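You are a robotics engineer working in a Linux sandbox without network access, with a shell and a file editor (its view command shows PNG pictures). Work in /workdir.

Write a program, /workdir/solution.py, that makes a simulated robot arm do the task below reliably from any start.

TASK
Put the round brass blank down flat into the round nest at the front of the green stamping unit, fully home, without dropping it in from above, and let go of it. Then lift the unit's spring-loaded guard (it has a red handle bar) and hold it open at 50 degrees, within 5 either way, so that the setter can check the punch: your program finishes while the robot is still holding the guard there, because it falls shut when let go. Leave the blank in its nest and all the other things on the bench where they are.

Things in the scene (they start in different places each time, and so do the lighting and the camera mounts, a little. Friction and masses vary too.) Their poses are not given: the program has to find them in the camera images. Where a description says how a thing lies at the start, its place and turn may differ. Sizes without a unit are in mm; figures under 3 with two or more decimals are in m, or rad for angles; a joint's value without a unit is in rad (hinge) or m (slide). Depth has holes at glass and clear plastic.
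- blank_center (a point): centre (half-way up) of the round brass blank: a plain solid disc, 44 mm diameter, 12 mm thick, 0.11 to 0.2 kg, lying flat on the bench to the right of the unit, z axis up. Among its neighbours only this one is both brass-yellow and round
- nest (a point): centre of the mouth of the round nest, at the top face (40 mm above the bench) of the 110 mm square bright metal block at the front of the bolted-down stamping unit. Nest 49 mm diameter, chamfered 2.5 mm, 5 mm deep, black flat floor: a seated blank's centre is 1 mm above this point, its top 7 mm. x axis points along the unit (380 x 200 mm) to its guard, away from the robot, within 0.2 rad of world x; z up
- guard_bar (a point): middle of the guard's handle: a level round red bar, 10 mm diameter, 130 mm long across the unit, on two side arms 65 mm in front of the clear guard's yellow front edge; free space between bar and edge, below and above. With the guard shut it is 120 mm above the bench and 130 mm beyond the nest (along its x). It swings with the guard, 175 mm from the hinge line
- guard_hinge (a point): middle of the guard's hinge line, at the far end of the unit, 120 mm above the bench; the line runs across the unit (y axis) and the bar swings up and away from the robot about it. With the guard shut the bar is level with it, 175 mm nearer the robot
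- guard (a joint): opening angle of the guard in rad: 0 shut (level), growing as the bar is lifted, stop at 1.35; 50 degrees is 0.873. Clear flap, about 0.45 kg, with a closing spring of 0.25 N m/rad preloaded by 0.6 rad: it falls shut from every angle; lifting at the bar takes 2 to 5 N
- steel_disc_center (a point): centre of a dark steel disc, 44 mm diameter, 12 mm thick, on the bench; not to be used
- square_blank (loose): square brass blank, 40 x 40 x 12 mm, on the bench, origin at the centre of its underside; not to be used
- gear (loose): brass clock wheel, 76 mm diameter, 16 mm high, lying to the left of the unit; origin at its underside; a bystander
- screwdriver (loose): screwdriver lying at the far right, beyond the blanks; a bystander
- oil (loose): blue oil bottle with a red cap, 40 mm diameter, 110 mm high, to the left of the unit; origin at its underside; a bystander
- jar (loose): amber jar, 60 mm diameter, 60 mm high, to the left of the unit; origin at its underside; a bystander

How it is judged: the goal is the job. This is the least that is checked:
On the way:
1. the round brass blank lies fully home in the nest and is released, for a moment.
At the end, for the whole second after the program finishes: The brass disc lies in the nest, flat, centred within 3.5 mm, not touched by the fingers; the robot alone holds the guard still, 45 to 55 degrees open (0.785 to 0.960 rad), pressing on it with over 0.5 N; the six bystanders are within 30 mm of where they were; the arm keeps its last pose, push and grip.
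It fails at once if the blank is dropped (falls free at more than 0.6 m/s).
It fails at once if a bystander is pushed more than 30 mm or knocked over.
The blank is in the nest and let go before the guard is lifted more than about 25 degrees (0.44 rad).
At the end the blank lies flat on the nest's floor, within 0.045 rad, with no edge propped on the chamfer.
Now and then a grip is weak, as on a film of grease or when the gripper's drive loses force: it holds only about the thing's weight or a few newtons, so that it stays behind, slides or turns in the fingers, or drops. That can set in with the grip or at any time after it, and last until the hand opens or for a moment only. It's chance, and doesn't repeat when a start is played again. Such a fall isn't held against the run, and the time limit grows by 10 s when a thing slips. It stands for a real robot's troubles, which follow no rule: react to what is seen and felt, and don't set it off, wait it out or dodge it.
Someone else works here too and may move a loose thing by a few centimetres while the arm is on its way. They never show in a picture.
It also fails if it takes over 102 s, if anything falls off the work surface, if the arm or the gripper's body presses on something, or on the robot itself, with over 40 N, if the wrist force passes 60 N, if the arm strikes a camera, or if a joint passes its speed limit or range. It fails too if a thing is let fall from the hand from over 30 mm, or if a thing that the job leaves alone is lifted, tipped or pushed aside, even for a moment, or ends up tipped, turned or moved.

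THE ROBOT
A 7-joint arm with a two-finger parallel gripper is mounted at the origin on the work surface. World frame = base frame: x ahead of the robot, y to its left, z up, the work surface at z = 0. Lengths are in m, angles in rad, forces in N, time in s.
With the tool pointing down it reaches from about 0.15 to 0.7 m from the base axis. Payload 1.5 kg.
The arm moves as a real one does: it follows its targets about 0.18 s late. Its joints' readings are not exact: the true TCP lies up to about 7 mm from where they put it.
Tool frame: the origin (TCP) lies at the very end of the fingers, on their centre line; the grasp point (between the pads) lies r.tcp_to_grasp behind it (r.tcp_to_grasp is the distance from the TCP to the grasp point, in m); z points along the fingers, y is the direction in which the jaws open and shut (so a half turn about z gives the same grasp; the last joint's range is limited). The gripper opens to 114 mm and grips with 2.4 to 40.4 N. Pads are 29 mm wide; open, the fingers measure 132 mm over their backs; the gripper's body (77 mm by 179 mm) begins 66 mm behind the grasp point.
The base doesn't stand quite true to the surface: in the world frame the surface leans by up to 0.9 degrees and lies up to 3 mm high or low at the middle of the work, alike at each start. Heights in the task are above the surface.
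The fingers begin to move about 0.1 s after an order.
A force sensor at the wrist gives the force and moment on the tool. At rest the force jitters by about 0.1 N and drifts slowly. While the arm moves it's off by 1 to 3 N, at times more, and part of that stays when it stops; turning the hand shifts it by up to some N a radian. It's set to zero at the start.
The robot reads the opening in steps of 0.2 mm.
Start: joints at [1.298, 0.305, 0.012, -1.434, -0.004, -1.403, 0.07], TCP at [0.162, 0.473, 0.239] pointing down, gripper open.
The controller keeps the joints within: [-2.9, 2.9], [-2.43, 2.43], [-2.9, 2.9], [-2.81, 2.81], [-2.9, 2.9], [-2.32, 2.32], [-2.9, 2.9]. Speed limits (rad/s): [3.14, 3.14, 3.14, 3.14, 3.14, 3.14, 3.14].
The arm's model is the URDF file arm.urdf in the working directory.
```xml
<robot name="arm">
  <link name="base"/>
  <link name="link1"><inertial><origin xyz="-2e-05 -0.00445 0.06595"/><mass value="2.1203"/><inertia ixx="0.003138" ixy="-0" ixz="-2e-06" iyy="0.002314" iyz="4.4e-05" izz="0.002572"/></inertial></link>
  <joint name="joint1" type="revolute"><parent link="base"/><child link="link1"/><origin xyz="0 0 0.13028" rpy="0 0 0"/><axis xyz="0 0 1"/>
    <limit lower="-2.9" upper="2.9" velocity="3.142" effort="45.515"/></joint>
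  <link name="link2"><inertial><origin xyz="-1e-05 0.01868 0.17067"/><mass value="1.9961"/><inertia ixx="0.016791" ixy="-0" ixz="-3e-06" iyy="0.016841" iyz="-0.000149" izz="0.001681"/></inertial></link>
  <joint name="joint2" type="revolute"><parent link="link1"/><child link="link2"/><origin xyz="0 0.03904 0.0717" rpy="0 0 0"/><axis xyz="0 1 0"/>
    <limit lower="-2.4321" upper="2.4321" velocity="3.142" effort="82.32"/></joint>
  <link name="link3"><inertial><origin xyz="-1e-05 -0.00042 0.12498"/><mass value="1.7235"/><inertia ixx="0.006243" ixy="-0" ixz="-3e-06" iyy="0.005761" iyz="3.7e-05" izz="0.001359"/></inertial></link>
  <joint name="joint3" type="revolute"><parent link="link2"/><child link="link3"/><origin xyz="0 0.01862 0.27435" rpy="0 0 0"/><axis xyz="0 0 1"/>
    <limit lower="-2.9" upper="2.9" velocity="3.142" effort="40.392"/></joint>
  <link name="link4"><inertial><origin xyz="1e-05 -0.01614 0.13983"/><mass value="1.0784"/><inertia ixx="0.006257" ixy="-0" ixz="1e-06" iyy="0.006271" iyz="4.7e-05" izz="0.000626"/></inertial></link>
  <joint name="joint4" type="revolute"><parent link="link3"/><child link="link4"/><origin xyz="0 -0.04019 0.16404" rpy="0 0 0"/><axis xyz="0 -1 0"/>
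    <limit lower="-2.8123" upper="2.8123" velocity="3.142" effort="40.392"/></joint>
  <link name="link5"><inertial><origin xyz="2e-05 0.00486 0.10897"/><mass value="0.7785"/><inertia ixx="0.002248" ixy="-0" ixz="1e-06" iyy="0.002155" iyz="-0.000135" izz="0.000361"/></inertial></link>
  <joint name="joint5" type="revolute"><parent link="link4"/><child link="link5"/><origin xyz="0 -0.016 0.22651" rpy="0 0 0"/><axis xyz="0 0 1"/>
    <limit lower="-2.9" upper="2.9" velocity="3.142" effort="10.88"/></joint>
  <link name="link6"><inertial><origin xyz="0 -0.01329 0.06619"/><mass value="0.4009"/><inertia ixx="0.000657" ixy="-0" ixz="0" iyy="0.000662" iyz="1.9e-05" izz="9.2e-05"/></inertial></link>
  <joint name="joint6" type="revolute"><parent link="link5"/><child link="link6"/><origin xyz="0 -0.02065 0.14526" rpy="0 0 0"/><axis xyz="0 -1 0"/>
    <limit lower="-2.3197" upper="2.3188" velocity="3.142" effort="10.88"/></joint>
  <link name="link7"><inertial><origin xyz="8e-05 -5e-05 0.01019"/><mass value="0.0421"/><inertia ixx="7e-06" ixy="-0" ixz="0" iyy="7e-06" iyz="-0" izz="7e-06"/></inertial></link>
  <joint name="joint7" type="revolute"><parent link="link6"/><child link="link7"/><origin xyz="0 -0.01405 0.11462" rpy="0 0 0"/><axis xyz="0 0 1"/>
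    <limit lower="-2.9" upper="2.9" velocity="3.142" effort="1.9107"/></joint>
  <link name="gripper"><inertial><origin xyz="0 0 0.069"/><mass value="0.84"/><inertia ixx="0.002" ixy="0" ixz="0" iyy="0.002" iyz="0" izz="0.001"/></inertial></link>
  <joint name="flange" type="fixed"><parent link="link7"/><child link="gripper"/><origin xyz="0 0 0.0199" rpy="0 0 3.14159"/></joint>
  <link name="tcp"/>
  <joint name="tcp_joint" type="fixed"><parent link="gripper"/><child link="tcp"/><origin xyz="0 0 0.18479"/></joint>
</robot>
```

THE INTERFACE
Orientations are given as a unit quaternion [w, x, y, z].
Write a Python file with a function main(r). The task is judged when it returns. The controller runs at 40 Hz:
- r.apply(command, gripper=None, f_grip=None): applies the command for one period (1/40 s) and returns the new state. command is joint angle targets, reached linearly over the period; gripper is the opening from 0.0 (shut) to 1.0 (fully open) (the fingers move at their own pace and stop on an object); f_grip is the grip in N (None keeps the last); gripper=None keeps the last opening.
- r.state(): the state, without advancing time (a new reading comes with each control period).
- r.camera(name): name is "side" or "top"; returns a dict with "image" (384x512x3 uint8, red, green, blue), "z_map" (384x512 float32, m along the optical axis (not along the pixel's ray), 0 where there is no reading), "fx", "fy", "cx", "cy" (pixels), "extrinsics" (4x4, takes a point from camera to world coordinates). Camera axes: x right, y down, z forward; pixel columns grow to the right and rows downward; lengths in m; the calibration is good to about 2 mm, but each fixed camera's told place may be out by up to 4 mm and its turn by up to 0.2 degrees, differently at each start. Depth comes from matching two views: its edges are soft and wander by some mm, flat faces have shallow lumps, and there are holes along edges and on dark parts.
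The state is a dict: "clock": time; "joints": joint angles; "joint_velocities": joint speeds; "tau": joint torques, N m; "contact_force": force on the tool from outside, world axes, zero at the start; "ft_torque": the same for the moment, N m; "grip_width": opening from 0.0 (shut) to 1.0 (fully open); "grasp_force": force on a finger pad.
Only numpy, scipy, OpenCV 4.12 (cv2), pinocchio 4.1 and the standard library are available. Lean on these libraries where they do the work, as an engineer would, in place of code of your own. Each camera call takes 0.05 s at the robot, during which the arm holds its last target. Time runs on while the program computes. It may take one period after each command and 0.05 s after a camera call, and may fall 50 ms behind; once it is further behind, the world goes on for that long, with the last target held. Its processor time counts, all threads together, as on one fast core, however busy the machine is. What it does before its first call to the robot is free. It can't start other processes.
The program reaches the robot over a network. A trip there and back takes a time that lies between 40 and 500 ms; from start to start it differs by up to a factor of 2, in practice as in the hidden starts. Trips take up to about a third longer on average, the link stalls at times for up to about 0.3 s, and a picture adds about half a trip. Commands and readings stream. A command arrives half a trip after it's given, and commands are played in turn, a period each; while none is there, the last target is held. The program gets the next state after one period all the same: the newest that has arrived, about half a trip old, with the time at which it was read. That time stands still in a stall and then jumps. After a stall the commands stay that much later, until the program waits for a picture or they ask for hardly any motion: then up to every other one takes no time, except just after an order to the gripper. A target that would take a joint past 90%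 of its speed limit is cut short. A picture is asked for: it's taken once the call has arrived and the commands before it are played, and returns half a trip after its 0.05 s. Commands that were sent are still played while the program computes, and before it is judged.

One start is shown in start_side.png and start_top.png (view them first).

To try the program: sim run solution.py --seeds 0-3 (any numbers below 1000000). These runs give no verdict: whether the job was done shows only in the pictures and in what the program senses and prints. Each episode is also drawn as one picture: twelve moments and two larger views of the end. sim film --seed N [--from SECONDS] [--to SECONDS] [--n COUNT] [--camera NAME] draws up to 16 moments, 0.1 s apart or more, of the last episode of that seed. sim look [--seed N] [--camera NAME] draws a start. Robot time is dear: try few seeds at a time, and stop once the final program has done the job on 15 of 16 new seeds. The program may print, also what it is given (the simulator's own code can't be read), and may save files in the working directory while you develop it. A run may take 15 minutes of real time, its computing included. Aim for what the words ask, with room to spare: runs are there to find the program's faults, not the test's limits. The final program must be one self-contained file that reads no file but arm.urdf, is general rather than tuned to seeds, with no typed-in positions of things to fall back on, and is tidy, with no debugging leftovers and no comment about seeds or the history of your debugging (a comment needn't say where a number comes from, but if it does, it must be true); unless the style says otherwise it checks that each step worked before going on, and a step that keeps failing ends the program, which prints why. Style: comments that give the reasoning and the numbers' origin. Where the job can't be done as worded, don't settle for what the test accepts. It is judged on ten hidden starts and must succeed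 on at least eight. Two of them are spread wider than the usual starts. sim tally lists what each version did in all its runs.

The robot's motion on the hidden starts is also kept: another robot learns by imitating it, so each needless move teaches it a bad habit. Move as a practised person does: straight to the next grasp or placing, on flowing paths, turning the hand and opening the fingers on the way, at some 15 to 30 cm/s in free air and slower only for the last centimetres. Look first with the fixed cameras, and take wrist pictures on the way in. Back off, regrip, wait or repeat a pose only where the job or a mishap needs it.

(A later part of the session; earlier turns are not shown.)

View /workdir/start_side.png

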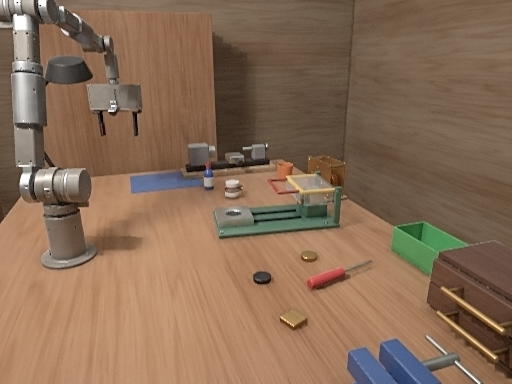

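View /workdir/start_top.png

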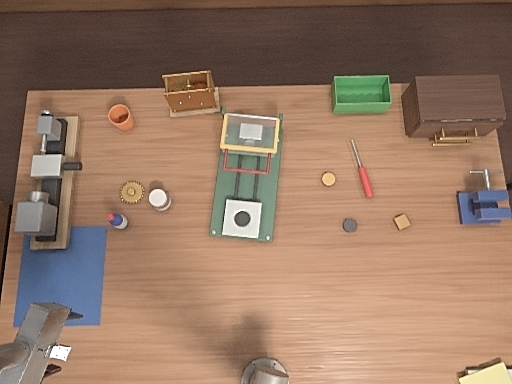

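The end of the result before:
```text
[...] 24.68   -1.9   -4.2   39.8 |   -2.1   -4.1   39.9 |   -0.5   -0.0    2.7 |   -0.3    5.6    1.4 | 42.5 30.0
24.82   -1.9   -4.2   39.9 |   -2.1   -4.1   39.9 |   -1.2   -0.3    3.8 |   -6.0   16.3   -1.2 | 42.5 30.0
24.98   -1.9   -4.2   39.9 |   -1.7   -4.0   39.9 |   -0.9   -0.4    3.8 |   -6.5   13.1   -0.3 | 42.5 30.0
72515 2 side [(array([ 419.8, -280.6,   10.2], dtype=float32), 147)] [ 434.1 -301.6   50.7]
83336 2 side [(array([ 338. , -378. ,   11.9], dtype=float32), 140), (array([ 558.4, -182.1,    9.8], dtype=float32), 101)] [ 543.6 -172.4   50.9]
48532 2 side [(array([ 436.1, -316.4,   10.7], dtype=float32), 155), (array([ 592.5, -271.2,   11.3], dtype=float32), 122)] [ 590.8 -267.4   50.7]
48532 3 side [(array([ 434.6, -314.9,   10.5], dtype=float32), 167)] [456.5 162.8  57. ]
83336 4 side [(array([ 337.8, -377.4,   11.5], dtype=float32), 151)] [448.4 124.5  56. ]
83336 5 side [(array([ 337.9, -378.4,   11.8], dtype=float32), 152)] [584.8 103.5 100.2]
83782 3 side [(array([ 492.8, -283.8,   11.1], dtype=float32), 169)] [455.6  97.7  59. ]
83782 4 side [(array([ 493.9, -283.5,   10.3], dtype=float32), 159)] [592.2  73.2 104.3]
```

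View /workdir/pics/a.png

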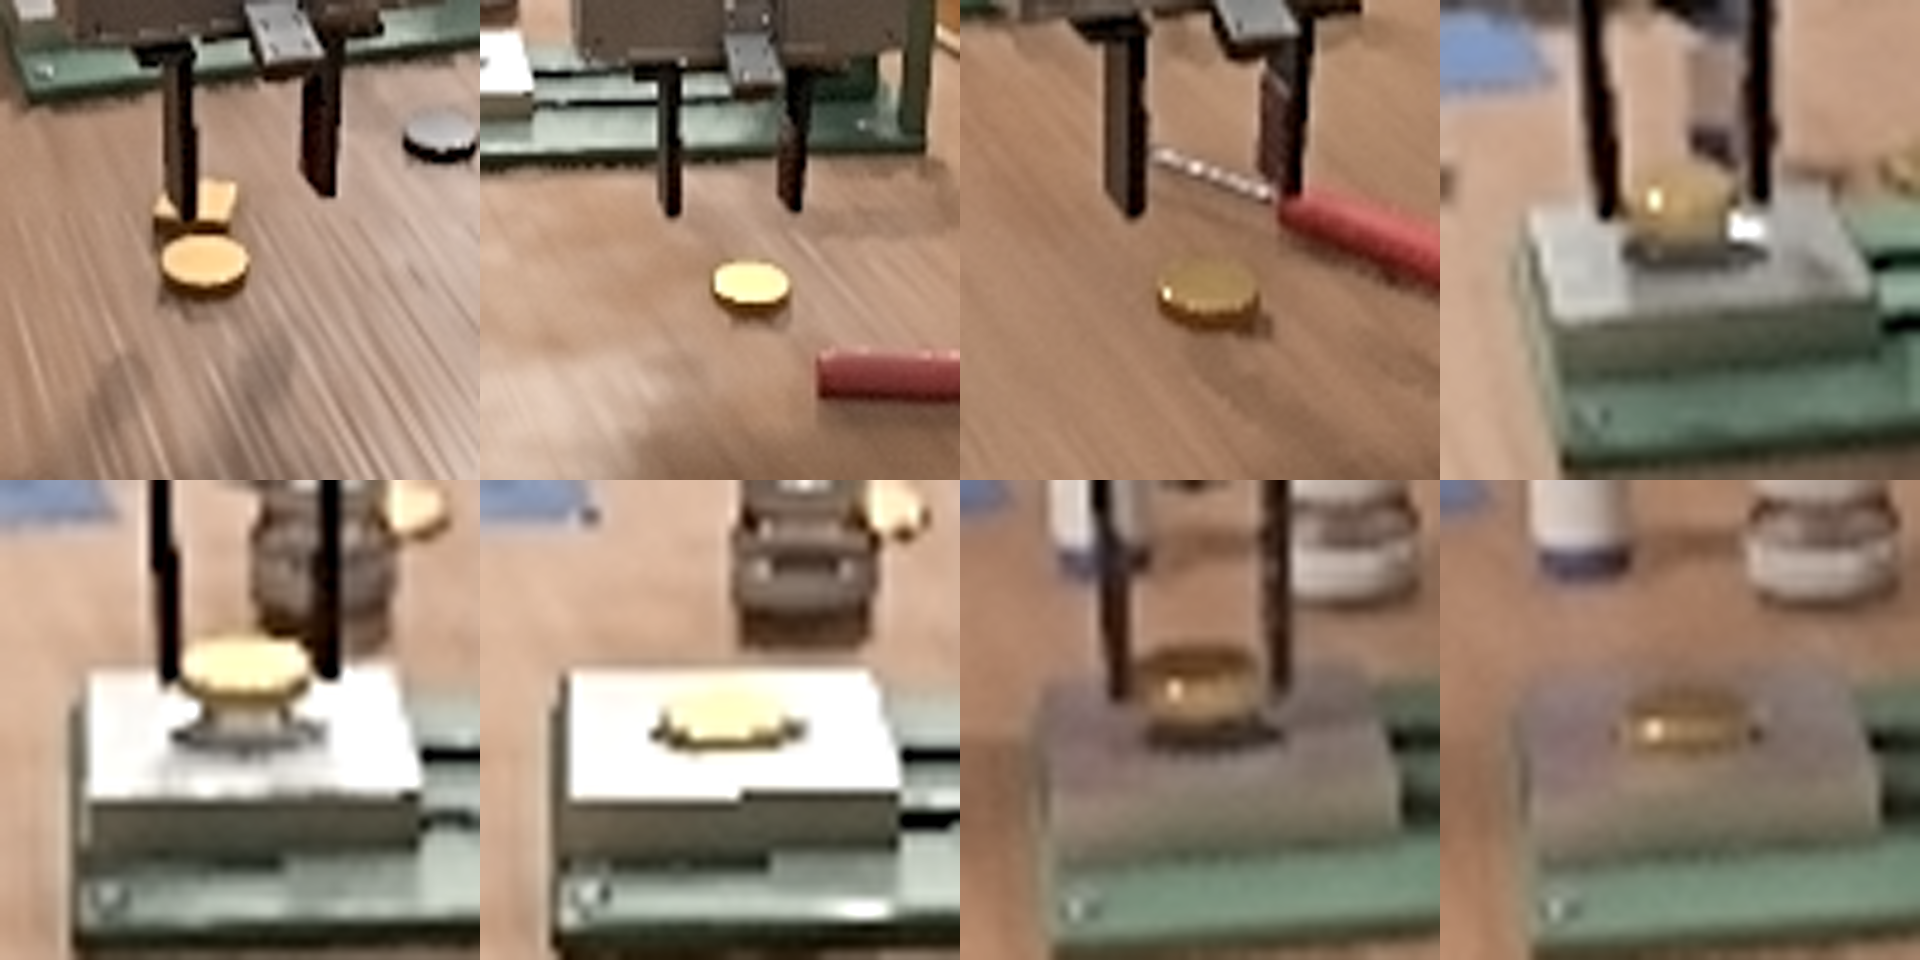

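```bash
cd /workdir; python3 dev/tr.py 48532 9.0 12.3 2; echo; python3 dev/tr.py 83782 8.6 13.2 4; sed -n 1,50p solution.py
```

```bash
cd /workdir; sim film --seed 5 --from 9.4 --to 15.7 --n 12
```

```text
9.03  168.3 -433.5    6.6 |  165.6 -432.7    1.7 |   -0.6   -0.0   -0.1 |   -0.2    3.4   -2.3 | 59.9 0.0
9.07  168.3 -433.5    6.6 |  165.6 -432.7    2.3 |   -0.3   -0.3    0.2 |    0.2    1.4    0.4 | 59.9 0.0
9.12  168.3 -433.5    6.6 |  165.9 -432.8    2.9 |   -0.5    0.2    0.5 |   -0.7    3.1    0.9 | 59.9 0.0
9.17  168.3 -433.5    6.6 |  166.4 -433.0    3.7 |   -0.3    0.1    0.8 |   -0.0    0.9    0.5 | 59.9 0.0
9.22  168.3 -433.5    6.6 |  167.0 -433.2    4.6 |   -0.1   -0.0   -0.4 |   -1.1    1.3   -1.1 | 59.9 0.0
9.28  168.3 -433.5    6.6 |  167.3 -433.3    5.1 |   -0.1   -0.3    0.1 |   -1.5    2.3    0.7 | 59.9 0.0
9.32  168.3 -433.5    6.6 |  167.6 -433.4    5.6 |    0.2    0.2    0.5 |   -2.4    1.4    0.1 | 59.9 0.0
9.35  168.3 -433.5    6.6 |  167.7 -433.4    5.7 |    0.1    0.1    0.3 |   -1.4    2.3   -0.3 | 59.9 0.0
9.40  168.3 -433.5    6.6 |  167.8 -433.4    6.0 |   -0.1   -0.0   -0.2 |   -1.8    4.1   -0.0 | 59.9 0.0
9.47  168.3 -433.5    6.6 |  168.0 -433.5    6.2 |   -0.4   -0.3    0.0 |   -0.6    3.0    1.2 | 57.0 0.0
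9.53  168.3 -433.5    6.6 |  168.1 -433.5    6.3 |   -0.3   -0.3   -0.1 |   -0.8    2.3   -0.5 | 52.1 0.0
9.57  168.3 -433.5    6.6 |  168.1 -433.5    6.4 |   -0.2   -0.2    0.1 |   -1.8    3.4   -0.5 | 47.8 0.0
9.62  168.3 -433.5    6.6 |  168.3 -433.5    6.4 |   -0.1   -0.2    0.2 |   -0.2    3.4    0.1 | 42.9 30.3
9.68  168.3 -433.5    6.6 |  168.3 -433.5    6.4 |   -0.1   -0.0    0.1 |    0.2    3.5    0.9 | 42.7 30.0
9.70  168.3 -433.5    6.7 |  168.3 -433.5    6.4 |   -0.1   -0.1    0.0 |    0.9    3.2   -0.1 | 42.7 30.0 carry
9.72  168.3 -433.5    7.1 |  168.3 -433.5    6.4 |   -0.0   -0.1   -0.1 |   -1.0    3.6   -0.3 | 42.7 30.0
9.78  168.3 -433.5    8.9 |  168.3 -433.5    6.4 |   -0.2   -0.1    0.0 |   -1.7    3.1    0.4 | 42.7 30.0
9.82  168.3 -433.5   12.6 |  168.3 -433.5    6.4 |   -0.2   -0.1    0.1 |   -1.0    3.4    1.6 | 42.7 30.0
9.86  168.3 -433.5   18.3 |  168.3 -433.5    6.4 |   -0.0   -0.1    0.0 |   -0.8    4.3    0.3 | 42.7 30.0
9.88  168.3 -433.5   25.9 |  168.3 -433.5    6.4 |   -0.1   -0.0    0.1 |   -0.0    3.4    0.3 | 42.7 30.0
9.93  168.1 -433.2   35.6 |  168.3 -433.5    6.5 |   -0.1   -0.1   -0.3 |   -0.1    2.7    0.2 | 42.7 30.0
10.02  167.4 -431.4   47.1 |  168.3 -433.5    6.4 |   -0.1   -0.1   -0.4 |   -0.5    3.3    1.4 | 42.9 24.4
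10.07  165.5 -426.6   59.2 |  168.3 -433.5    6.5 |   -0.0   -0.2   -0.6 |    0.1    4.2    2.8 | 42.9 23.0
10.12  162.1 -417.8   69.2 |  168.2 -433.5    6.5 |    0.0   -0.1   -1.6 |   -3.5    3.1    0.8 | 42.9 22.8
10.17  157.5 -406.1   75.3 |  168.0 -433.3    7.1 |   -0.2   -0.1   -1.7 |   -2.4    0.7   -1.7 | 42.9 22.8
10.22  152.5 -393.3   77.8 |  167.4 -433.1    9.0 |    0.2   -0.0   -2.2 |   -0.3    1.6    1.5 | 42.9 22.8
10.27  147.4 -380.3   78.1 |  167.1 -433.1   12.7 |   -0.4   -0.9   -3.3 |   -1.3    2.6   -0.5 | 42.9 22.8
10.32  142.3 -367.3   78.1 |  167.2 -433.0   19.3 |   -0.6    0.3   -1.5 |   -1.9    2.8   -0.5 | 42.9 22.8
10.38  137.1 -354.2   78.1 |  167.5 -432.9   27.0 |   -1.1   -0.4   -2.3 |   -2.7    1.5    0.3 | 42.9 22.8
10.42  132.0 -341.2   78.1 |  167.7 -432.9   34.7 |    0.4    0.5   -1.7 |   -3.9   -2.0   -0.1 | 42.9 22.8
10.47  126.9 -328.2   78.1 |  166.2 -432.0   46.2 |    0.7    0.2   -2.1 |   -4.0   -5.4    2.4 | 42.9 22.8
10.53  121.8 -315.1   78.1 |  163.9 -430.8   56.9 |   -1.5   -1.8   -0.6 |  -21.1   10.5    0.8 | 42.9 22.8
10.57  116.7 -302.1   78.1 |  163.1 -426.9   65.2 |   -0.2   -2.2   -0.1 |  -23.2   -6.0   -0.1 | 42.9 22.8
10.62  111.6 -289.1   78.1 |  160.2 -414.5   73.3 |    0.9   -1.3   -1.3 |  -20.5   -0.5    0.3 | 42.9 22.8
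10.68  106.5 -276.0   78.1 |  156.1 -400.3   76.9 |   -1.0    0.6   -1.0 |    0.2    3.2   -0.2 | 42.9 22.8
10.70  101.3 -263.0   78.1 |  153.8 -393.7   78.1 |   -1.8   -0.9   -1.3 |   -6.4    4.7    0.4 | 42.9 22.8
10.75   96.2 -250.0   78.1 |  149.6 -380.1   79.6 |    1.2    1.5   -2.0 |   -1.9    2.0   -0.1 | 42.9 22.8
10.82   91.1 -236.9   78.1 |  142.6 -359.9   80.8 |    0.9    0.9   -2.1 |   -0.9    3.8   -0.7 | 42.9 22.8
10.86   86.0 -223.9   78.1 |  139.4 -350.8   81.1 |   -0.3    0.2   -2.3 |   -2.8    2.9    3.1 | 42.9 22.8
10.91   80.9 -210.9   78.1 |  134.5 -337.1   81.4 |   -1.3   -0.1   -0.9 |   -2.6    5.3    1.6 | 42.9 22.8
10.97   75.8 -197.8   78.1 |  128.8 -321.4   81.5 |   -0.1    1.1    0.1 |    1.7    2.7    1.5 | 42.9 22.8
11.01   70.7 -184.8   78.1 |  124.5 -310.6   81.6 |   -0.5    0.2   -0.6 |   -1.8    4.2    0.2 | 42.9 22.8
11.06   65.5 -171.8   78.1 |  119.3 -297.7   81.7 |    1.4    0.9   -0.9 |   -4.1    2.9   -0.5 | 42.9 22.8
11.07   60.4 -158.7   78.1 |  118.4 -295.6   81.7 |    1.7    1.4   -0.3 |   -2.0    1.5    1.0 | 42.9 22.8
11.12   55.3 -145.7   78.1 |  113.2 -282.4   81.7 |    1.6   -0.1   -0.7 |   -2.9    2.7   -0.3 | 42.9 22.8
11.20   50.2 -132.7   78.1 |  104.5 -260.4   81.8 |    0.2   -0.2   -1.4 |   -1.5    3.0    0.9 | 42.9 22.8
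11.28   45.1 -119.6   78.1 |   96.6 -240.8   81.8 |   -1.4    1.7   -3.4 |   -0.9    3.5   -1.5 | 42.9 22.8
11.32   40.0 -106.6   78.1 |   91.4 -228.2   81.8 |   -0.1   -0.2   -1.1 |   -1.3    2.6    1.5 | 42.9 22.8
11.38   34.9  -93.6   78.1 |   86.2 -215.8   81.9 |   -0.7    0.5   -2.6 |   -1.9    2.8    0.7 | 42.9 22.8
11.43   29.7  -80.5   78.1 |   80.9 -203.1   82.0 |   -1.8   -0.4   -0.3 |   -3.3    3.0    1.0 | 42.9 22.8
11.45   24.6  -67.5   78.1 |   78.3 -196.7   82.0 |   -1.6    0.3   -1.0 |   -2.0    3.2    1.6 | 42.9 22.8
11.50   19.5  -54.5   78.1 |   73.1 -183.8   82.0 |   -0.6    1.5   -1.9 |   -5.0    3.2    0.6 | 42.9 22.8
11.55   14.5  -41.7   77.7 |   67.9 -170.7   82.0 |   -0.4   -0.9   -0.9 |   -3.1    2.7    1.1 | 42.9 22.8
11.62    9.9  -30.0   76.4 |   60.2 -151.1   82.0 |    1.3    0.2    0.4 |   -1.7    3.8    0.2 | 42.9 22.8
11.68    6.0  -20.1   73.8 |   55.1 -137.9   82.0 |    0.3   -0.9   -0.7 |    0.2    3.2    0.5 | 42.9 22.8
11.72    3.1  -12.6   70.0 |   50.1 -124.9   82.0 |   -0.6   -0.3   -1.9 |   -0.7    3.1   -2.2 | 42.9 22.8
11.78    1.3   -8.1   65.2 |   45.0 -111.8   82.0 |   -0.5   -1.5   -1.2 |   -2.7    4.5    2.7 | 42.9 22.8
11.82    0.6   -6.1   60.8 |   39.9  -98.7   82.0 |   -1.0   -1.8   -0.3 |   -2.7    2.4    1.0 | 42.9 22.8
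11.88    0.4   -5.7   57.9 |   34.8  -85.6   82.0 |    0.4   -2.2    0.1 |   -1.9    2.4    1.7 | 42.9 22.8
11.93    0.3   -5.6   56.7 |   29.8  -72.5   82.0 |    0.2   -1.0   -1.1 |   -2.0    2.9    1.1 | 42.9 22.8
11.97    0.3   -5.6   56.4 |   24.8  -59.5   81.8 |    0.3    0.0   -2.0 |   -3.4    4.1   -1.1 | 42.9 22.8
12.00    0.3   -5.6   56.4 |   22.3  -53.0   81.5 |    0.1   -0.3   -1.7 |    1.5    5.7    1.3 | 42.9 22.8 measure_hand
12.03    0.3   -5.6   56.4 |   20.0  -46.7   81.1 |   -0.8    0.4    1.0 |    2.1    5.0    1.9 | 42.9 22.8
12.07    0.3   -5.6   56.4 |   16.3  -37.1   79.9 |   -0.6    1.6   -1.8 |    2.5    4.0   -0.1 | 42.9 22.8
12.12    0.3   -5.6   56.4 |   12.4  -26.9   78.6 |    1.2    1.3   -0.3 |    5.2    5.0    2.2 | 42.9 22.8
12.15    0.3   -5.6   56.4 |   10.3  -21.2   77.5 |   -0.4    0.8    1.1 |    5.0   10.1    1.5 | 42.9 22.8
12.22    0.3   -5.6   56.4 |    7.4  -12.1   72.9 |    0.3    0.9    0.1 |    7.0    5.5    0.4 | 42.9 22.8
12.27    0.3   -5.6   56.4 |    6.3   -9.2   69.6 |    0.7    1.5   -0.9 |    4.4    7.2    0.4 | 42.9 22.8

8.65  -28.7 -348.0    8.9 |  -29.8 -347.7    8.4 |    0.2    0.1   -0.2 |   -1.2    2.1    0.7 | 59.9 0.0
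8.78  -28.7 -348.0    8.9 |  -29.3 -347.8    8.6 |    0.3    0.1   -0.0 |   -1.6    2.1    0.5 | 56.1 0.0
8.88  -28.7 -348.0    8.9 |  -29.0 -347.9    8.7 |    0.1   -0.2   -0.1 |   -1.9    0.5   -0.9 | 46.0 0.0
8.98  -28.7 -348.0    9.0 |  -29.0 -347.9    8.8 |   -0.0   -0.2   -0.4 |   -1.6    2.1    0.5 | 42.7 30.0 carry
9.09  -28.7 -348.0   12.6 |  -29.0 -347.9    8.8 |    0.1   -0.2   -0.5 |   -1.3    2.6    0.3 | 42.7 30.0
9.18  -28.7 -348.0   23.8 |  -29.0 -347.9    8.8 |    0.1   -0.2   -0.7 |   -1.8    2.1   -0.0 | 42.7 30.0
9.28  -28.6 -347.1   43.0 |  -29.0 -347.9    8.8 |   -0.0   -0.2   -0.8 |   -1.5    1.5    0.7 | 42.7 30.0
9.38  -27.8 -336.7   66.5 |  -29.0 -347.8    8.9 |    0.1   -0.1   -1.8 |   -2.5    3.0    1.1 | 42.7 30.0
9.47  -25.7 -312.4   79.1 |  -29.2 -347.6   11.5 |    0.8    0.6   -1.6 |   -2.6    1.1   -2.1 | 42.7 30.0
9.59  -23.4 -284.6   80.4 |  -29.1 -347.7   21.1 |   -0.3   -0.5   -1.2 |   -2.7    3.2   -0.5 | 42.7 30.0
9.68  -21.1 -256.7   80.4 |  -28.8 -347.8   32.0 |    0.7   -0.5   -1.1 |   -2.2    1.4    0.4 | 42.7 30.0
9.78  -18.8 -228.7   80.4 |  -29.7 -346.3   52.6 |    0.6   -1.6    0.3 |  -10.4    2.2    0.6 | 42.7 30.0
9.85  -16.5 -200.8   80.4 |  -29.5 -339.5   64.7 |   -0.6   -3.8    0.2 |  -21.8    9.1   -0.4 | 42.7 30.0
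9.99  -14.2 -172.9   80.4 |  -22.3 -302.9   78.6 |   -0.5   -0.5    0.6 |    6.8   -0.3    2.0 | 42.7 30.0
10.07  -11.8 -145.0   80.4 |  -17.9 -278.6   81.3 |   -0.9   -0.8   -1.6 |   10.3   -5.8    0.9 | 42.7 30.0
10.18   -9.5 -117.1   80.4 |  -16.7 -251.7   82.2 |   -0.4   -0.8   -0.7 |   -2.1    1.7   -0.6 | 42.7 30.0
10.29   -7.2  -89.2   80.4 |  -15.3 -219.4   82.5 |   -0.5   -0.5   -2.0 |   -1.0    5.1   -0.4 | 42.7 30.0
10.37   -4.9  -61.3   80.4 |  -13.4 -198.4   82.5 |   -0.1    0.1   -3.3 |   -0.8   -0.4   -1.9 | 42.7 30.0
10.49   -2.7  -34.3   79.4 |  -10.9 -163.4   82.7 |   -1.4   -0.8   -2.9 |    1.0    2.1   -1.9 | 42.7 30.0
10.58   -0.9  -13.7   74.0 |  -11.1 -138.1   83.3 |   -0.1   -0.9   -3.5 |   -3.7   11.7    0.1 | 42.7 30.0
10.67   -0.2   -4.4   64.7 |   -8.6 -114.9   83.5 |   -0.6   -1.0   -0.8 |   -1.0    0.0   -2.3 | 42.7 30.0
10.78   -0.1   -3.3   59.3 |   -5.8  -84.7   83.7 |    0.8   -1.4   -3.7 |   -1.8    2.2   -0.9 | 42.7 30.0
10.88   -0.1   -3.2   58.8 |   -3.1  -54.8   83.3 |   -1.4   -0.4   -1.1 |    3.5    2.2   -0.9 | 42.7 30.0 measure_hand
10.98   -0.1   -3.2   58.8 |    0.3  -30.1   80.1 |    1.7    2.8   -1.4 |   11.8   -9.5   -0.3 | 42.7 30.0
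11.09   -0.1   -3.2   58.8 |    0.5  -12.4   72.9 |    0.3    1.1   -0.8 |   10.4    0.3   -0.2 | 42.7 30.0
11.64   -0.1   -3.2   58.7 |    0.1   -3.6   59.0 |    0.3   -0.1   -1.8 |   -0.1    1.6   -0.9 | 42.7 30.0 seat
11.74    0.7   -2.9   56.4 |    0.0   -3.4   58.9 |    0.1    0.1   -1.6 |   -2.0   -1.0   -1.6 | 42.7 30.0
11.84    2.0   -2.4   52.0 |   -0.0   -3.3   58.8 |    0.2   -0.1   -1.5 |   -0.5    1.8    0.9 | 42.7 30.0
11.97    2.4   -2.3   49.5 |   -0.0   -3.3   58.8 |    0.2   -0.1   -1.4 |    0.9    2.2   -0.3 | 42.7 30.0
12.07    2.4   -2.3   48.3 |    0.1   -3.3   58.3 |    0.1    0.1   -1.5 |   -1.2    1.7   -0.0 | 42.7 30.0
12.16    2.4   -2.3   47.1 |    0.8   -2.9   56.3 |   -0.2    0.1   -0.9 |   -0.1    0.2   -0.9 | 42.7 30.0
12.26    2.4   -2.3   45.9 |    1.6   -2.5   53.1 |    0.2    0.9   -1.6 |   -0.8   -0.4   -0.0 | 42.7 30.0
12.36    2.4   -2.3   44.7 |    2.1   -2.3   50.6 |    0.4   -0.1   -1.2 |   -1.5    1.8   -0.5 | 42.7 30.0
12.46    2.4   -2.3   43.5 |    2.4   -2.3   49.0 |    0.1   -0.1   -1.6 |   -1.0   -0.9   -0.5 | 42.7 30.0
12.57    2.4   -2.3   42.3 |    2.6   -2.1   47.6 |    0.0   -0.1   -1.5 |   -0.6    1.8    0.6 | 42.7 30.0
12.65    2.4   -2.3   41.2 |    2.7   -2.0   46.7 |    0.4    0.2   -1.4 |   -0.6    2.3   -0.7 | 42.7 30.0
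12.75    2.4   -2.3   41.0 |    2.9   -1.9   45.6 |   -0.4   -0.1   -1.3 |   -0.6    2.2   -0.5 | 42.7 30.0
12.87    2.4   -2.3   41.0 |    3.2   -1.8   44.4 |    0.2    0.1   -1.5 |   -0.9    2.9    0.0 | 42.7 30.0
12.97    2.4   -2.3   41.0 |    3.5   -1.6   43.3 |   -0.0    0.0   -1.2 |   -0.8    1.2   -2.2 | 42.7 30.0
13.07    2.4   -2.3   41.0 |    3.5   -1.7   43.2 |    0.0    0.0    4.4 |    5.6    7.9   -1.8 | 42.7 30.0
13.14    2.4   -2.3   41.0 |    3.5   -1.7   43.2 |   -0.0    0.3    6.2 |   10.0   10.3   -0.9 | 42.7 30.0
"""Seat the round brass blank in the stamping unit's nest, then hold the guard open at 50 degrees.

The nest leaves 2.5 mm of room round the blank, while cameras and joint readings are each out by
several mm. So the hand is measured in the same side camera as the blank and the nest, where the
camera's errors cancel, and the wrist force decides when the blank is home.

Positions are in metres in the bench frame: the world frame levelled so that the bench is z = 0.
"""
from collections import deque, namedtuple

import cv2
import numpy as np
import pinocchio as pin
from scipy import ndimage
from scipy.spatial import cKDTree
from scipy.spatial.transform import Rotation, Slerp

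# Sizes given in the task.
PERIOD = 1 / 40
JAW_TRAVEL = 0.114
BLANK_RADIUS, BLANK_HEIGHT = 0.022, 0.012
SQUARE_HALF = 0.020
BLOCK_HALF, BLOCK_TOP = 0.055, 0.040
NEST_RADIUS, NEST_FLOOR = 0.0245, 0.035
BAR_RADIUS, BAR_HALF = 0.005, 0.065
HINGE = np.array([0.305, 0.0, 0.120])       # in the unit's frame: origin on the bench below the nest
GUARD_ARM, GUARD_GOAL = 0.175, np.radians(50)
FINGER_THICK, PAD_HALF = 0.009, 0.0145      # (132 - 114) / 2 thick, 29 wide
BODY_CLEAR = np.array([0.055, 0.090])       # half outline of the gripper's body, its bracket included
SENSOR_TO_TCP = 0.185                       # the wrist sensor is at the flange (arm.urdf)
BODY_START = 0.0775                         # behind the fingertips: 66 + 11.5

# Sizes measured in the camera images.
PLATE = np.array([[-0.060, -0.100, 0.0], [0.320, 0.100, 0.015]])        # unit's base, unit frame
FRAME = (0.110, 0.085)                                                  # guard's length and half width
HOUSING = np.array([[-0.021, -0.089, -0.1835], [0.021, 0.089, -0.0985]])  # gripper's housing, tool frame
FINGER = np.array([[-PAD_HALF, 0.0015, -0.050], [PAD_HALF, 0.009, -0.0025]])  # as seen, y from the opening

# The nest swallows the blank's lower 5 mm. Fingertips 6.5 mm above its underside therefore stay
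# 1.5 mm clear of the block and still have 5.5 mm of its side to hold.
GRIP_HEIGHT = 0.0065
BLANK_OPENING = 0.060       # 8 mm each side: ample once the hand is measured, slim between neighbours
BLANK_GRIP = 30.0           # N; firm, so that the blank keeps level on so short a bite
LOOK_HEIGHT = 0.050         # fingertips this far over the blank's underside don't hide it from the side
CARRY_HEIGHT = 0.078        # the gripper's body passes over the guard, the blank over the block
BAR_OPENING = 0.044         # leaves the far finger some 30 mm short of the guard's front edge
BAR_GRIP = 15.0             # N; three times the largest lifting force, yet the bar can turn
BAR_TILT = np.radians(22)   # puts the near pad under the bar, yet keeps the wrist away from straight
HIGH = 0.180                # fingertips above everything on the bench, the shut guard included
SPEED, ACCELERATION, TURN_RATE = 0.28, 0.8, 0.9
```

```text
picture: /workdir/pics/part_0_5.png
```

```bash
cd /workdir; python3 - <<'E'
s=open('solution.py').read()
def between(a,b,new):
    global s
    i=s.index(a);j=s.index(b,i);s=s[:i]+new+s[j:]
def rep(a,b):
    global s
    assert s.count(a)==1,(a,s.count(a));s=s.replace(a,b)
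rep('''Fingertips 6.5 mm above its underside therefore stay
# 1.5 mm clear of the block and still have 5.5 mm of its side to hold.
GRIP_HEIGHT = 0.0065''','''Fingertips 7 mm above its underside therefore stay
# 2 mm clear of the block and still have 5 mm of its side to hold.
GRIP_HEIGHT = 0.007''')
rep('''    return (blue < 0.81 * green) & (green''','''    limit = np.where(green > 250, 0.95, 0.81)     # in a glare, green clips before blue does
    return (blue < limit * green) & (green''')
between("def disc_outline","def square_outline",'''def disc_outline(view, pose, sunk=0.0):
    """The blank's upper rim and the near part of its foot; `pose` is at its underside."""
    front = yaw_of(to_local(pose, view.eye))
    rims = [arcs(BLANK_RADIUS, BLANK_HEIGHT), arcs(BLANK_RADIUS, sunk, front - 1.2, front + 1.2, 3)]
    return to_bench(pose, np.concatenate(rims))


''')
rep('''def fit_disc(view, pose, reach=0.008):
    shift, score = view.align(disc_outline(view, pose), reach)''','''def fit_disc(view, pose, reach=0.008, sunk=0.0):
    shift, score = view.align(disc_outline(view, pose, sunk), reach)''')
rep("self.blank, self.other_brass = None, []","self.blank = self.other_brass = self.clutter = None")
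rep('''        self.other_brass = [place + self.top_to_side for place in others]
''','''        self.other_brass = [place + self.top_to_side for place in others]
        things = self.top.raised(self.top.points[..., 2] < HIGH)
        self.clutter = things[np.linalg.norm(things - blank.pos, axis=1) > 0.034] + self.top_to_side
''')
between("    def track_blank","    # Ways",'''    def track_blank(self):
        """The blank in the last side picture, or None. Round and square look alike from there, so it is
        the brass patch at the blank's place, or else the only new one, if the square has stayed put."""
        if self.blank.pos[2] < 0.002:
            places = [patch.mean(axis=0) for patch in brass_patches(self.side, self.unit, bench_only=True)]
            places = [p for p in places if p[2] < BLANK_HEIGHT + 0.002]
            found = [p for p in places if near(p, self.blank.pos)]
            if not found and all(self.depth_gap(Pose(p, np.eye(3))) < 0.009 for p in self.other_brass):
                found = [p for p in places if np.linalg.norm(self.clutter - p, axis=1).min() > 0.010]
            if len(found) == 1:
                place = found[0] * [1, 1, 0]
                fitted, _ = fit_disc(self.side, Pose(place, np.eye(3)), 0.006)
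                return Pose((2 * fitted.pos + place) / 3, np.eye(3))    # edges and depth err independently
        pose, _ = fit_disc(self.side, self.blank)       # height and lean as seen from above
        return pose if self.sees_blank(pose) else None

    def depth_gap(self, pose):
        """How far behind the top of a blank at `pose` the side camera sees: some 25 mm if none is there."""
        gaps = self.side.depth_error(to_bench(pose, arcs(0.011, BLANK_HEIGHT, count=3).reshape(-1, 3)))
        return np.median(gaps) if len(gaps) else 0.0

    def sees_blank(self, pose):
        return abs(self.depth_gap(pose)) < 0.009 and self.side.shows_brass(to_bench(pose, BLANK_HEIGHT * Z))

    def blank_is_seated(self):
        """Seated, it is within 2.5 mm of the middle. On the rim it is both off centre and up to 5 mm
        higher, which from the side looks like 12 mm farther."""
        seen, _ = fit_disc(self.side, Pose(self.floor, np.eye(3)), 0.014, sunk=BLOCK_TOP - NEST_FLOOR)
        off = abs(seen.pos - self.floor)
        return off[0] < 0.0037 and off[1] < 0.0055 and self.sees_blank(seen)    # y lies along the view

    def jaw_rotation(self, obstacles):
        yaw, room = grasp_yaw(self.blank, obstacles, self.heading)
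        if room < 0.002:
            raise Mishap("there is no room for the fingers beside the blank")
        return hand_rotation(yaw, self.blank.rot[:, 2])

''')
rep("        self.heading = yaw_of(self.unit.rot[:, 0])\n","        self.heading, self.floor = yaw_of(self.unit.rot[:, 0]), self.unit.pos + NEST_FLOOR * Z\n")
rep("rot = self.jaw_rotation(self.top, self.top_to_side) if arm.target.pos[2] > HIGH - 0.01 else arm.target.rot","rot = self.jaw_rotation(self.clutter)")
rep('''            rot = self.jaw_rotation(self.side)
''','''            # A neighbour may have been moved as well; whatever is higher in this picture is the hand.
            below = self.side.points[..., 2] < self.blank.pos[2] + 0.7 * LOOK_HEIGHT
            rot = self.jaw_rotation(np.vstack([self.clutter, self.side.raised(below)]))
''')
between("        up, rest = self.blank.rot","    def holds_blank",'''        up, rest = self.blank.rot[:, 2], arm.mean("contact_force")

        def blocked():
            return (arm.mean("contact_force", 3) - rest) @ up > 6.0     # twice the error while moving

        # Lined up and turned before the fingertips come level with the neighbours.
        way = [self.blank.pos + 0.028 * up, self.blank.pos + GRIP_HEIGHT * up]
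        if arm.follow(way, rot, speed=0.15, slow=(0.010, 0.04), radius=0.012, until=blocked) or arm.wait(0.1, blocked):
            raise Mishap("a finger came down on something")
        for _ in range(TRIES):
            arm.jaws(0.0, BLANK_GRIP)
            firm = arm.wait(1.3, lambda: arm.mean("grasp_force", 3) > 0.9 * BLANK_GRIP)
            if not self.holds_blank():
                raise Mishap("the fingers closed to %.1f mm, not on the blank" % (1000 * arm.opening))
            if firm:    # the jaws have centred it; along the pads and in height it stays as it lay
                return to_local(arm.hand, self.blank.pos) * [1, 0, 1]
            print("the grip is weak: gripping again")
            self.let_go()
        raise Mishap("the grip stays weak")

''')
rep("self.unit.pos + NEST_FLOOR * Z - rot @ in_hand","self.floor - rot @ in_hand")
between("    def seat(","    def recover_blank",'''    def seat(self, home):
        """Lower the blank until the nest's floor carries it. The chamfer ends 2.5 mm above the floor,
        so a touch higher than that is the chamfer or the rim, unless the blank has shifted in the pads."""
        arm, aim, press = self.arm, home.copy(), 0.0015     # the arm gives about 4 N a millimetre
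        rest_force, rest_moment = arm.mean("contact_force"), arm.mean("ft_torque")
        self.blank, last_stop = None, np.inf

        def height():
            return arm.hand.pos[2] - home[2]

        def touching():
            return arm.mean("contact_force", 2)[2] - rest_force[2] > 2.0 and height() < 0.011

        def felt():
            return touching() or not self.holds_blank()

        def go(above, **how):
            return arm.follow([aim + above * Z], **how)

        for _ in range(6):
            over = aim + min(arm.target.pos[2] - home[2], 0.008) * Z
            if not arm.follow([over, aim - press * Z], speed=0.05, slow=(0.007 + press, 0.012), radius=0.002, until=felt):
                arm.wait(0.9, felt)
            if not self.holds_blank():
                raise Mishap("the blank slipped out of the fingers")
            if not touching():
                press += 0.002
                continue
            if height() < 0.0018:       # twice the scatter of the measured heights
                return

            # Lean on it with some 12 N for as long as it gives way: down the chamfer, or in the pads.
            before = np.inf
            while 0.001 < height() < before - 0.001:
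                before = height()
                go(before - 0.003)
                arm.wait(0.5)
            # If a step aside has not changed the height, that is no slope but the floor.
            if height() < 0.001 or (height() < 0.003 and abs(height() - last_stop) < 0.0005):
                return
            last_stop = height()
            print("stuck %.1f mm above the floor: stepping aside" % (1000 * last_stop))
            force, moment = arm.mean("contact_force") - rest_force, arm.mean("ft_torque") - rest_moment
            moment -= np.cross(-(SENSOR_TO_TCP + GRIP_HEIGHT) * Z, force)
            # The chamfer pushes the blank towards the middle, and it is borne on the side away from that.
            inwards = unit_vector((force + np.cross(moment, Z) / BLANK_RADIUS) * [1, 1, 0])
            go(last_stop + 0.0015)
            aim += (0.002 if last_stop < 0.004 else 0.0035) * inwards      # chamfer, rim
            go(last_stop + 0.0015)
            arm.wait(0.8, lambda: not touching())
        print("the floor was not felt: letting go, to look")

    def let_go(self):
        self.arm.jaws(BLANK_OPENING)
        if not self.arm.wait(1.5, lambda: self.arm.opening > 2 * BLANK_RADIUS + 0.002):
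            raise GiveUp("the fingers do not open")

    def release(self):
        """Take the pressure off first, so that the fingertips don't drag on the block as they part."""
        self.arm.follow([[*self.arm.target.pos[:2], self.arm.hand.pos[2]]])
        self.let_go()

''')
between("    def recover_blank","    # The guard",'''    def recover_blank(self):
        """Open the hand and find the blank again: from the side if it may be lying on the bench."""
        arm, here = self.arm, self.arm.target.pos
        self.let_go()       # by now a fallen blank has come to rest, too
        if self.blank is not None and self.blank.pos[2] < 0.002:
            if here[2] < LOOK_HEIGHT - 0.010:
                arm.follow([[*here[:2], LOOK_HEIGHT]])
            self.look()
            self.blank = self.track_blank()
            if self.blank is not None:
                return
        self.blank = None
        self.search_from_above()

''')
between("                if np.linalg.norm(self.blank.pos - self.unit.pos","                    return\n",'''                off = self.blank.pos - self.floor
                already_home = np.linalg.norm(off[:2]) < 0.0029 and off[2] < 0.0025
                if not already_home:
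                    self.seat(self.carry(self.pick()))
                    self.release()
                self.reach_bar()
                self.grip_bar()
                if already_home or self.blank_is_seated():
''')
rep("arm, angle, aim = self.arm, 0.0, GUARD_GOAL\n","arm, angle, aim = self.arm, 0.0, GUARD_GOAL + np.radians(2)     # the arm yields that much to the load\n")
open('solution.py','w').write(s)
r=open('dev/rec.py').read()
r=r.replace(",.014)[0]",",.014,.005)[0]").replace("lambda j,o:('F',j.arm.mean('contact_force',3),'w'","lambda j,o:('kin %.1f'%kin(j),'F',j.arm.mean('contact_force',3),'w'")
r=r.replace("def run(","def kin(j):\n    h=j.arm.hand;b=S.to_local(j.unit,h.pos-.0157*h.rot[:,2])-S.HINGE;return np.degrees(np.arctan2(b[2],-b[0]))\ndef run(")
r=r.replace("((j.arm.hand.pos-j._home)*1e3,)","((j.arm.hand.pos-j._home)*1e3,'gf %.1f'%j.arm.states[-1]['grasp_force'])")
open('dev/rec.py','w').write(r)
E
sed -i 's/j.jaw_rotation(j.top,j.top_to_side)/j.jaw_rotation(j.clutter)/; s/j.jaw_rotation(j.side)/j.jaw_rotation(np.vstack([j.clutter,j.side.raised(j.side.points[...,2]<.035)]))/' dev/t1.py; python3 dev/t1.py | cut -c1-110;  sim run dev/rec.py --seeds 3,5,6,7,8
```

```text
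g0_894. [ 525.3 -243.2    0. ] 1 1 [-1. -1.  0.] -0.19 -0.20 -0.20 0.0 False [91.3 29.8]
g1_896. [ 543.2 -172.4    0. ] 1 1 [-2.7 -1.7  0. ] -0.16 -0.15 -0.15 0.0 False [113.8  29.2]
g2_895. [ 508.7 -256.4    0. ] 1 1 [-2.   2.2  0. ] 0.18 0.20 0.20 0.0 False [106.8  27. ]
g3_898. [ 433.8 -301.6    0. ] 1 1 [-1.4 -1.5  0. ] 0.05 0.05 0.05 1.5000000000000002 False [103.5  25.7]
g_05530 [ 446.9 -301.5    0. ] 1 1 [-1.1  2.7  0. ] -0.13 -0.15 -0.15 0.5 False [106.8  28.2]
g_06823 [ 613.9 -337.7    0. ] 1 1 [-0.6 -6.3  0. ] 0.15 0.15 0.15 0.5 False [107.1  27.8]
g_10234 [ 440.5 -168.     0. ] 1 1 [-1.2  0.4  0. ] 0.12 0.10 0.10 2.0 False [109.3  29.6]
g_14074 [ 436.2 -398.1    0. ] 1 1 [-0.1 -0.6  0. ] -0.16 -0.15 -0.15 2.5 False [105.3  26.9]
g_17109 [ 409.1 -352.8    0. ] 1 1 [-1.1 -1.3  0. ] -0.17 -0.15 -0.15 1.0 False [100.2  26.5]
g_34455 [ 390.9 -459.2    0. ] 1 1 [ 1.  -4.7  0. ] -0.19 -0.20 -0.20 0.0 False [101.5  27.1]
g_45904 [ 401.7 -225.3    0. ] 1 1 [ 1.4 -3.5  0. ] 0.11 0.10 0.10 0.0 False [105.6  31.7]
g_48532 [ 590.6 -267.8    0. ] 1 1 [ 1.8 -2.4  0. ] -0.07 -0.05 -0.05 0.0 False [108.4  29.8]
g_51509 [ 455.4 -272.9    0. ] 1 1 [-1.8  0.5  0. ] -0.09 -0.10 -0.10 0.0 False [107.   27.6]
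g_64455 [ 481.7 -331.7    0. ] 1 1 [ 0.3 -3.   0. ] -0.05 -0.60 -0.05 0.0 False [106.4  28.7]
g_72852 [ 622.4 -291.9    0. ] 1 1 [-0.1 -0.8  0. ] -0.11 -0.10 -0.10 2.0 False [108.   30.8]
g_75746 [ 433.6 -296.7    0. ] 1 1 [-0.4 -0.5  0. ] -0.10 -0.10 -0.10 0.0 False [106.1  27.2]
g_77766 [ 520.1 -187.1    0. ] 1 1 [-1.2 -2.3  0. ] -0.05 -0.05 -0.05 0.0 False [103.8  28.4]
g_83782 [ 362.7 -232.6    0. ] 1 1 [ 1.6 -0.1  0. ] -0.19 -0.20 -0.20 0.0 False [103.3  28.3]
g_95962 [ 462.  -316.3    0. ] 1 1 [-0.5 -3.8  0. ] -0.06 -0.05 -0.05 1.5000000000000002 False [106.1  26.4]
g_96421 [ 539.8 -168.6    0. ] 1 1 [-2.9  2.1  0. ] -0.18 -0.20 -0.20 2.0 False [112.1  29.2]
seed 3: ran (22.3 s, 0.12 s of it while the program computed)
  peaks (forces smoothed over 0.04 s; joint_speed as a share of its limit): {'wrist_N': 8.56, 'joint_speed': 0.37}; upsets: ['blank was moved 25 mm at 3.9 s']
  printed:
      1.0 survey [ 433.8 -301.6    0. ] unit [424.3  28.    0. ] 0.05 1
      5.4 measure_hand [4.4 6.4 0.5]
    the blank has moved: going after it
      6.7 measure_hand [ 4.   6.5 -0.9]
      8.3 pick [0.  0.  7.1] yaw 0.05 w 42.2 F 30.0
     10.9 measure_hand [ 1.6  6.8 -0.8]
     12.2 seat [0.  0.  0.6] gf 30.0
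     15.3 blank_is_seated False [-2.  -6.8] F [-1.1 -0.   0.4] w 9.6
    mishap: the blank is not seen in the nest
     19.1 survey [419.9  27.4  34.8] unit [424.3  28.    0. ] 0.05 1
    mishap: there is no room for the fingers beside the blank
     19.7 survey [420.1  27.7  33.8] unit [424.3  28.    0. ] 0.05 1
    mishap: there is no room for the fingers beside the blank
     20.2 survey [420.   27.4  33.7] unit [424.3  28.    0. ] 0.05 1
    mishap: there is no room for the fingers beside the blank
     20.8 survey [419.9  27.4  34.1] unit [424.3  28.    0. ] 0.05 1
    mishap: there is no room for the fingers beside the blank
    stopped: the blank could not be seated
    rec 72515
seed 5: ran (21.99 s, 0.23 s of it while the program computed)
  peaks (forces smoothed over 0.04 s; joint_speed as a share of its limit): {'wrist_N': 6.53, 'joint_speed': 0.29}
  printed:
      1.1 survey [ 590.6 -267.8    0. ] unit [456.4 168.8   0. ] -0.07 1
      5.6 measure_hand [ 0.1  5.6 -0.1]
      7.1 pick [-1.2 -0.   7.4] yaw -0.1 w 42.7 F 30.0
     10.2 measure_hand [-4.2  4.6  0.1]
     12.0 seat [ 1.3 -1.2 -0.7] gf 30.0
     15.0 blank_is_seated False [-3.2 -6.8] F [ 1.3 -0.4  0.6] w 9.6
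    mishap: the blank is not seen in the nest
     19.0 survey [454.8 164.9  34.2] unit [456.4 168.8   0. ] -0.07 1
    mishap: there is no room for the fingers beside the blank
     19.4 survey [454.6 165.   34.2] unit [456.4 168.8   0. ] -0.07 1
    mishap: there is no room for the fingers beside the blank
     19.9 survey [454.7 165.1  33.7] unit [456.4 168.8   0. ] -0.07 1
    mishap: there is no room for the fingers beside the blank
     20.5 survey [454.9 165.1  34.2] unit [456.4 168.8   0. ] -0.07 1
    mishap: there is no room for the fingers beside the blank
    stopped: the blank could not be seated
    rec 48532
seed 6: ran (23.21 s, 0.13 s of it while the program computed)
  peaks (forces smoothed over 0.04 s; joint_speed as a share of its limit): {'wrist_N': 9.25, 'joint_speed': 0.3}
  printed:
      0.7 survey [ 520.1 -187.1    0. ] unit [419.   78.2   0. ] -0.05 1
      4.7 measure_hand [0.2 9.5 1.2]
      6.2 pick [-0.  -0.   7.2] yaw -0.05 w 42.7 F 30.0
      8.5 measure_hand [-0.8  8.7 -0.2]
     10.1 seat [ 0.2 -2.1 -0.7] gf 30.0
     13.0 blank_is_seated False [1.6 6. ] F [ 1.8 -0.3 -0.3] w 9.6
    mishap: the blank is not seen in the nest
     16.6 survey [420.   81.1  36.2] unit [419.   78.2   0. ] -0.05 1
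    mishap: there is no room for the fingers beside the blank
     16.9 survey [420.2  80.8  35.7] unit [419.   78.2   0. ] -0.05 1
     21.7 lift_guard kin 51.8 F [ 0.3 -0.6 -6.9] w 9.6 15.0
    done: blank in the nest, guard held at 51.0 degrees
    rec 77766
seed 7: ran (19.65 s, 0.12 s of it while the program computed)
  peaks (forces smoothed over 0.04 s; joint_speed as a share of its limit): {'wrist_N': 3.07, 'joint_speed': 0.34}
  printed:
      0.7 survey [ 433.6 -296.7    0. ] unit [453.3  73.    0. ] -0.1 1
      4.9 measure_hand [-0.9  5.1  1. ]
      6.3 pick [-0.8 -0.   7.2] yaw -0.1 w 42.7 F 30.0
      9.0 measure_hand [-4.6  5.1 -0. ]
     10.2 seat [ 0.3 -0.3  1.4] gf 10.2
     13.2 blank_is_seated False [-1.6 -8. ] F [-0.5  0.3  0.6] w 9.6
    mishap: the blank is not seen in the nest
     16.9 survey [448.7  72.3  35.6] unit [453.3  73.    0. ] -0.1 1
    mishap: there is no room for the fingers beside the blank
     17.4 survey [448.7  74.3  35.3] unit [453.3  73.    0. ] -0.1 1
    mishap: there is no room for the fingers beside the blank
     17.8 survey [448.8  72.1  35.6] unit [453.3  73.    0. ] -0.1 1
    mishap: there is no room for the fingers beside the blank
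     18.2 survey [449.   71.9  35.4] unit [453.3  73.    0. ] -0.1 1
    mishap: there is no room for the fingers beside the blank
    stopped: the blank could not be seated
    rec 75746
seed 8: ran (26.08 s, 0.06 s of it while the program computed)
  peaks (forces smoothed over 0.04 s; joint_speed as a share of its limit): {'wrist_N': 20.31, 'joint_speed': 0.36}; upsets: ['blank was moved 16 mm at 4.0 s']
  printed:
      0.9 survey [ 440.5 -168.     0. ] unit [436.9 114.3   0. ] 0.12 1
      4.9 measure_hand [0.  1.7 1.9]
    the blank has moved: going after it
      6.0 measure_hand [-0.2  2.6 -3.2]
    mishap: the fingers closed to 0.4 mm, not on the blank
     11.4 measure_hand [-0.3  0.2 -0.9]
     12.9 pick [ 0.1 -0.   7.2] yaw 0.1 w 42.5 F 30.0
     15.3 measure_hand [-2.7  0.6 -1.7]
     16.8 seat [ 0.8  0.3 -0.6] gf 30.0
     19.9 blank_is_seated False [-2.8 -7.2] F [0.6 0.2 0.1] w 9.6
    mishap: the blank is not seen in the nest
     23.7 survey [433.4 110.6  34.8] unit [436.9 114.3   0. ] 0.12 1
    mishap: there is no room for the fingers beside the blank
     24.2 survey [433.4 110.6  35.4] unit [436.9 114.3   0. ] 0.12 1
    mishap: there is no room for the fingers beside the blank
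     24.6 survey [433.5 110.8  34.5] unit [436.9 114.3   0. ] 0.12 1
    mishap: there is no room for the fingers beside the blank
    stopped: the blank could not be seated
    rec 10234
seed 3 drawn, picture: /workdir/pics/film_33_3.png
seed 5 drawn, picture: /workdir/pics/film_33_5.png
seed 6 drawn, picture: /workdir/pics/film_33_6.png
seed 7 drawn, picture: /workdir/pics/film_33_7.png
seed 8 drawn, picture: /workdir/pics/film_33_8.png
5 run
```

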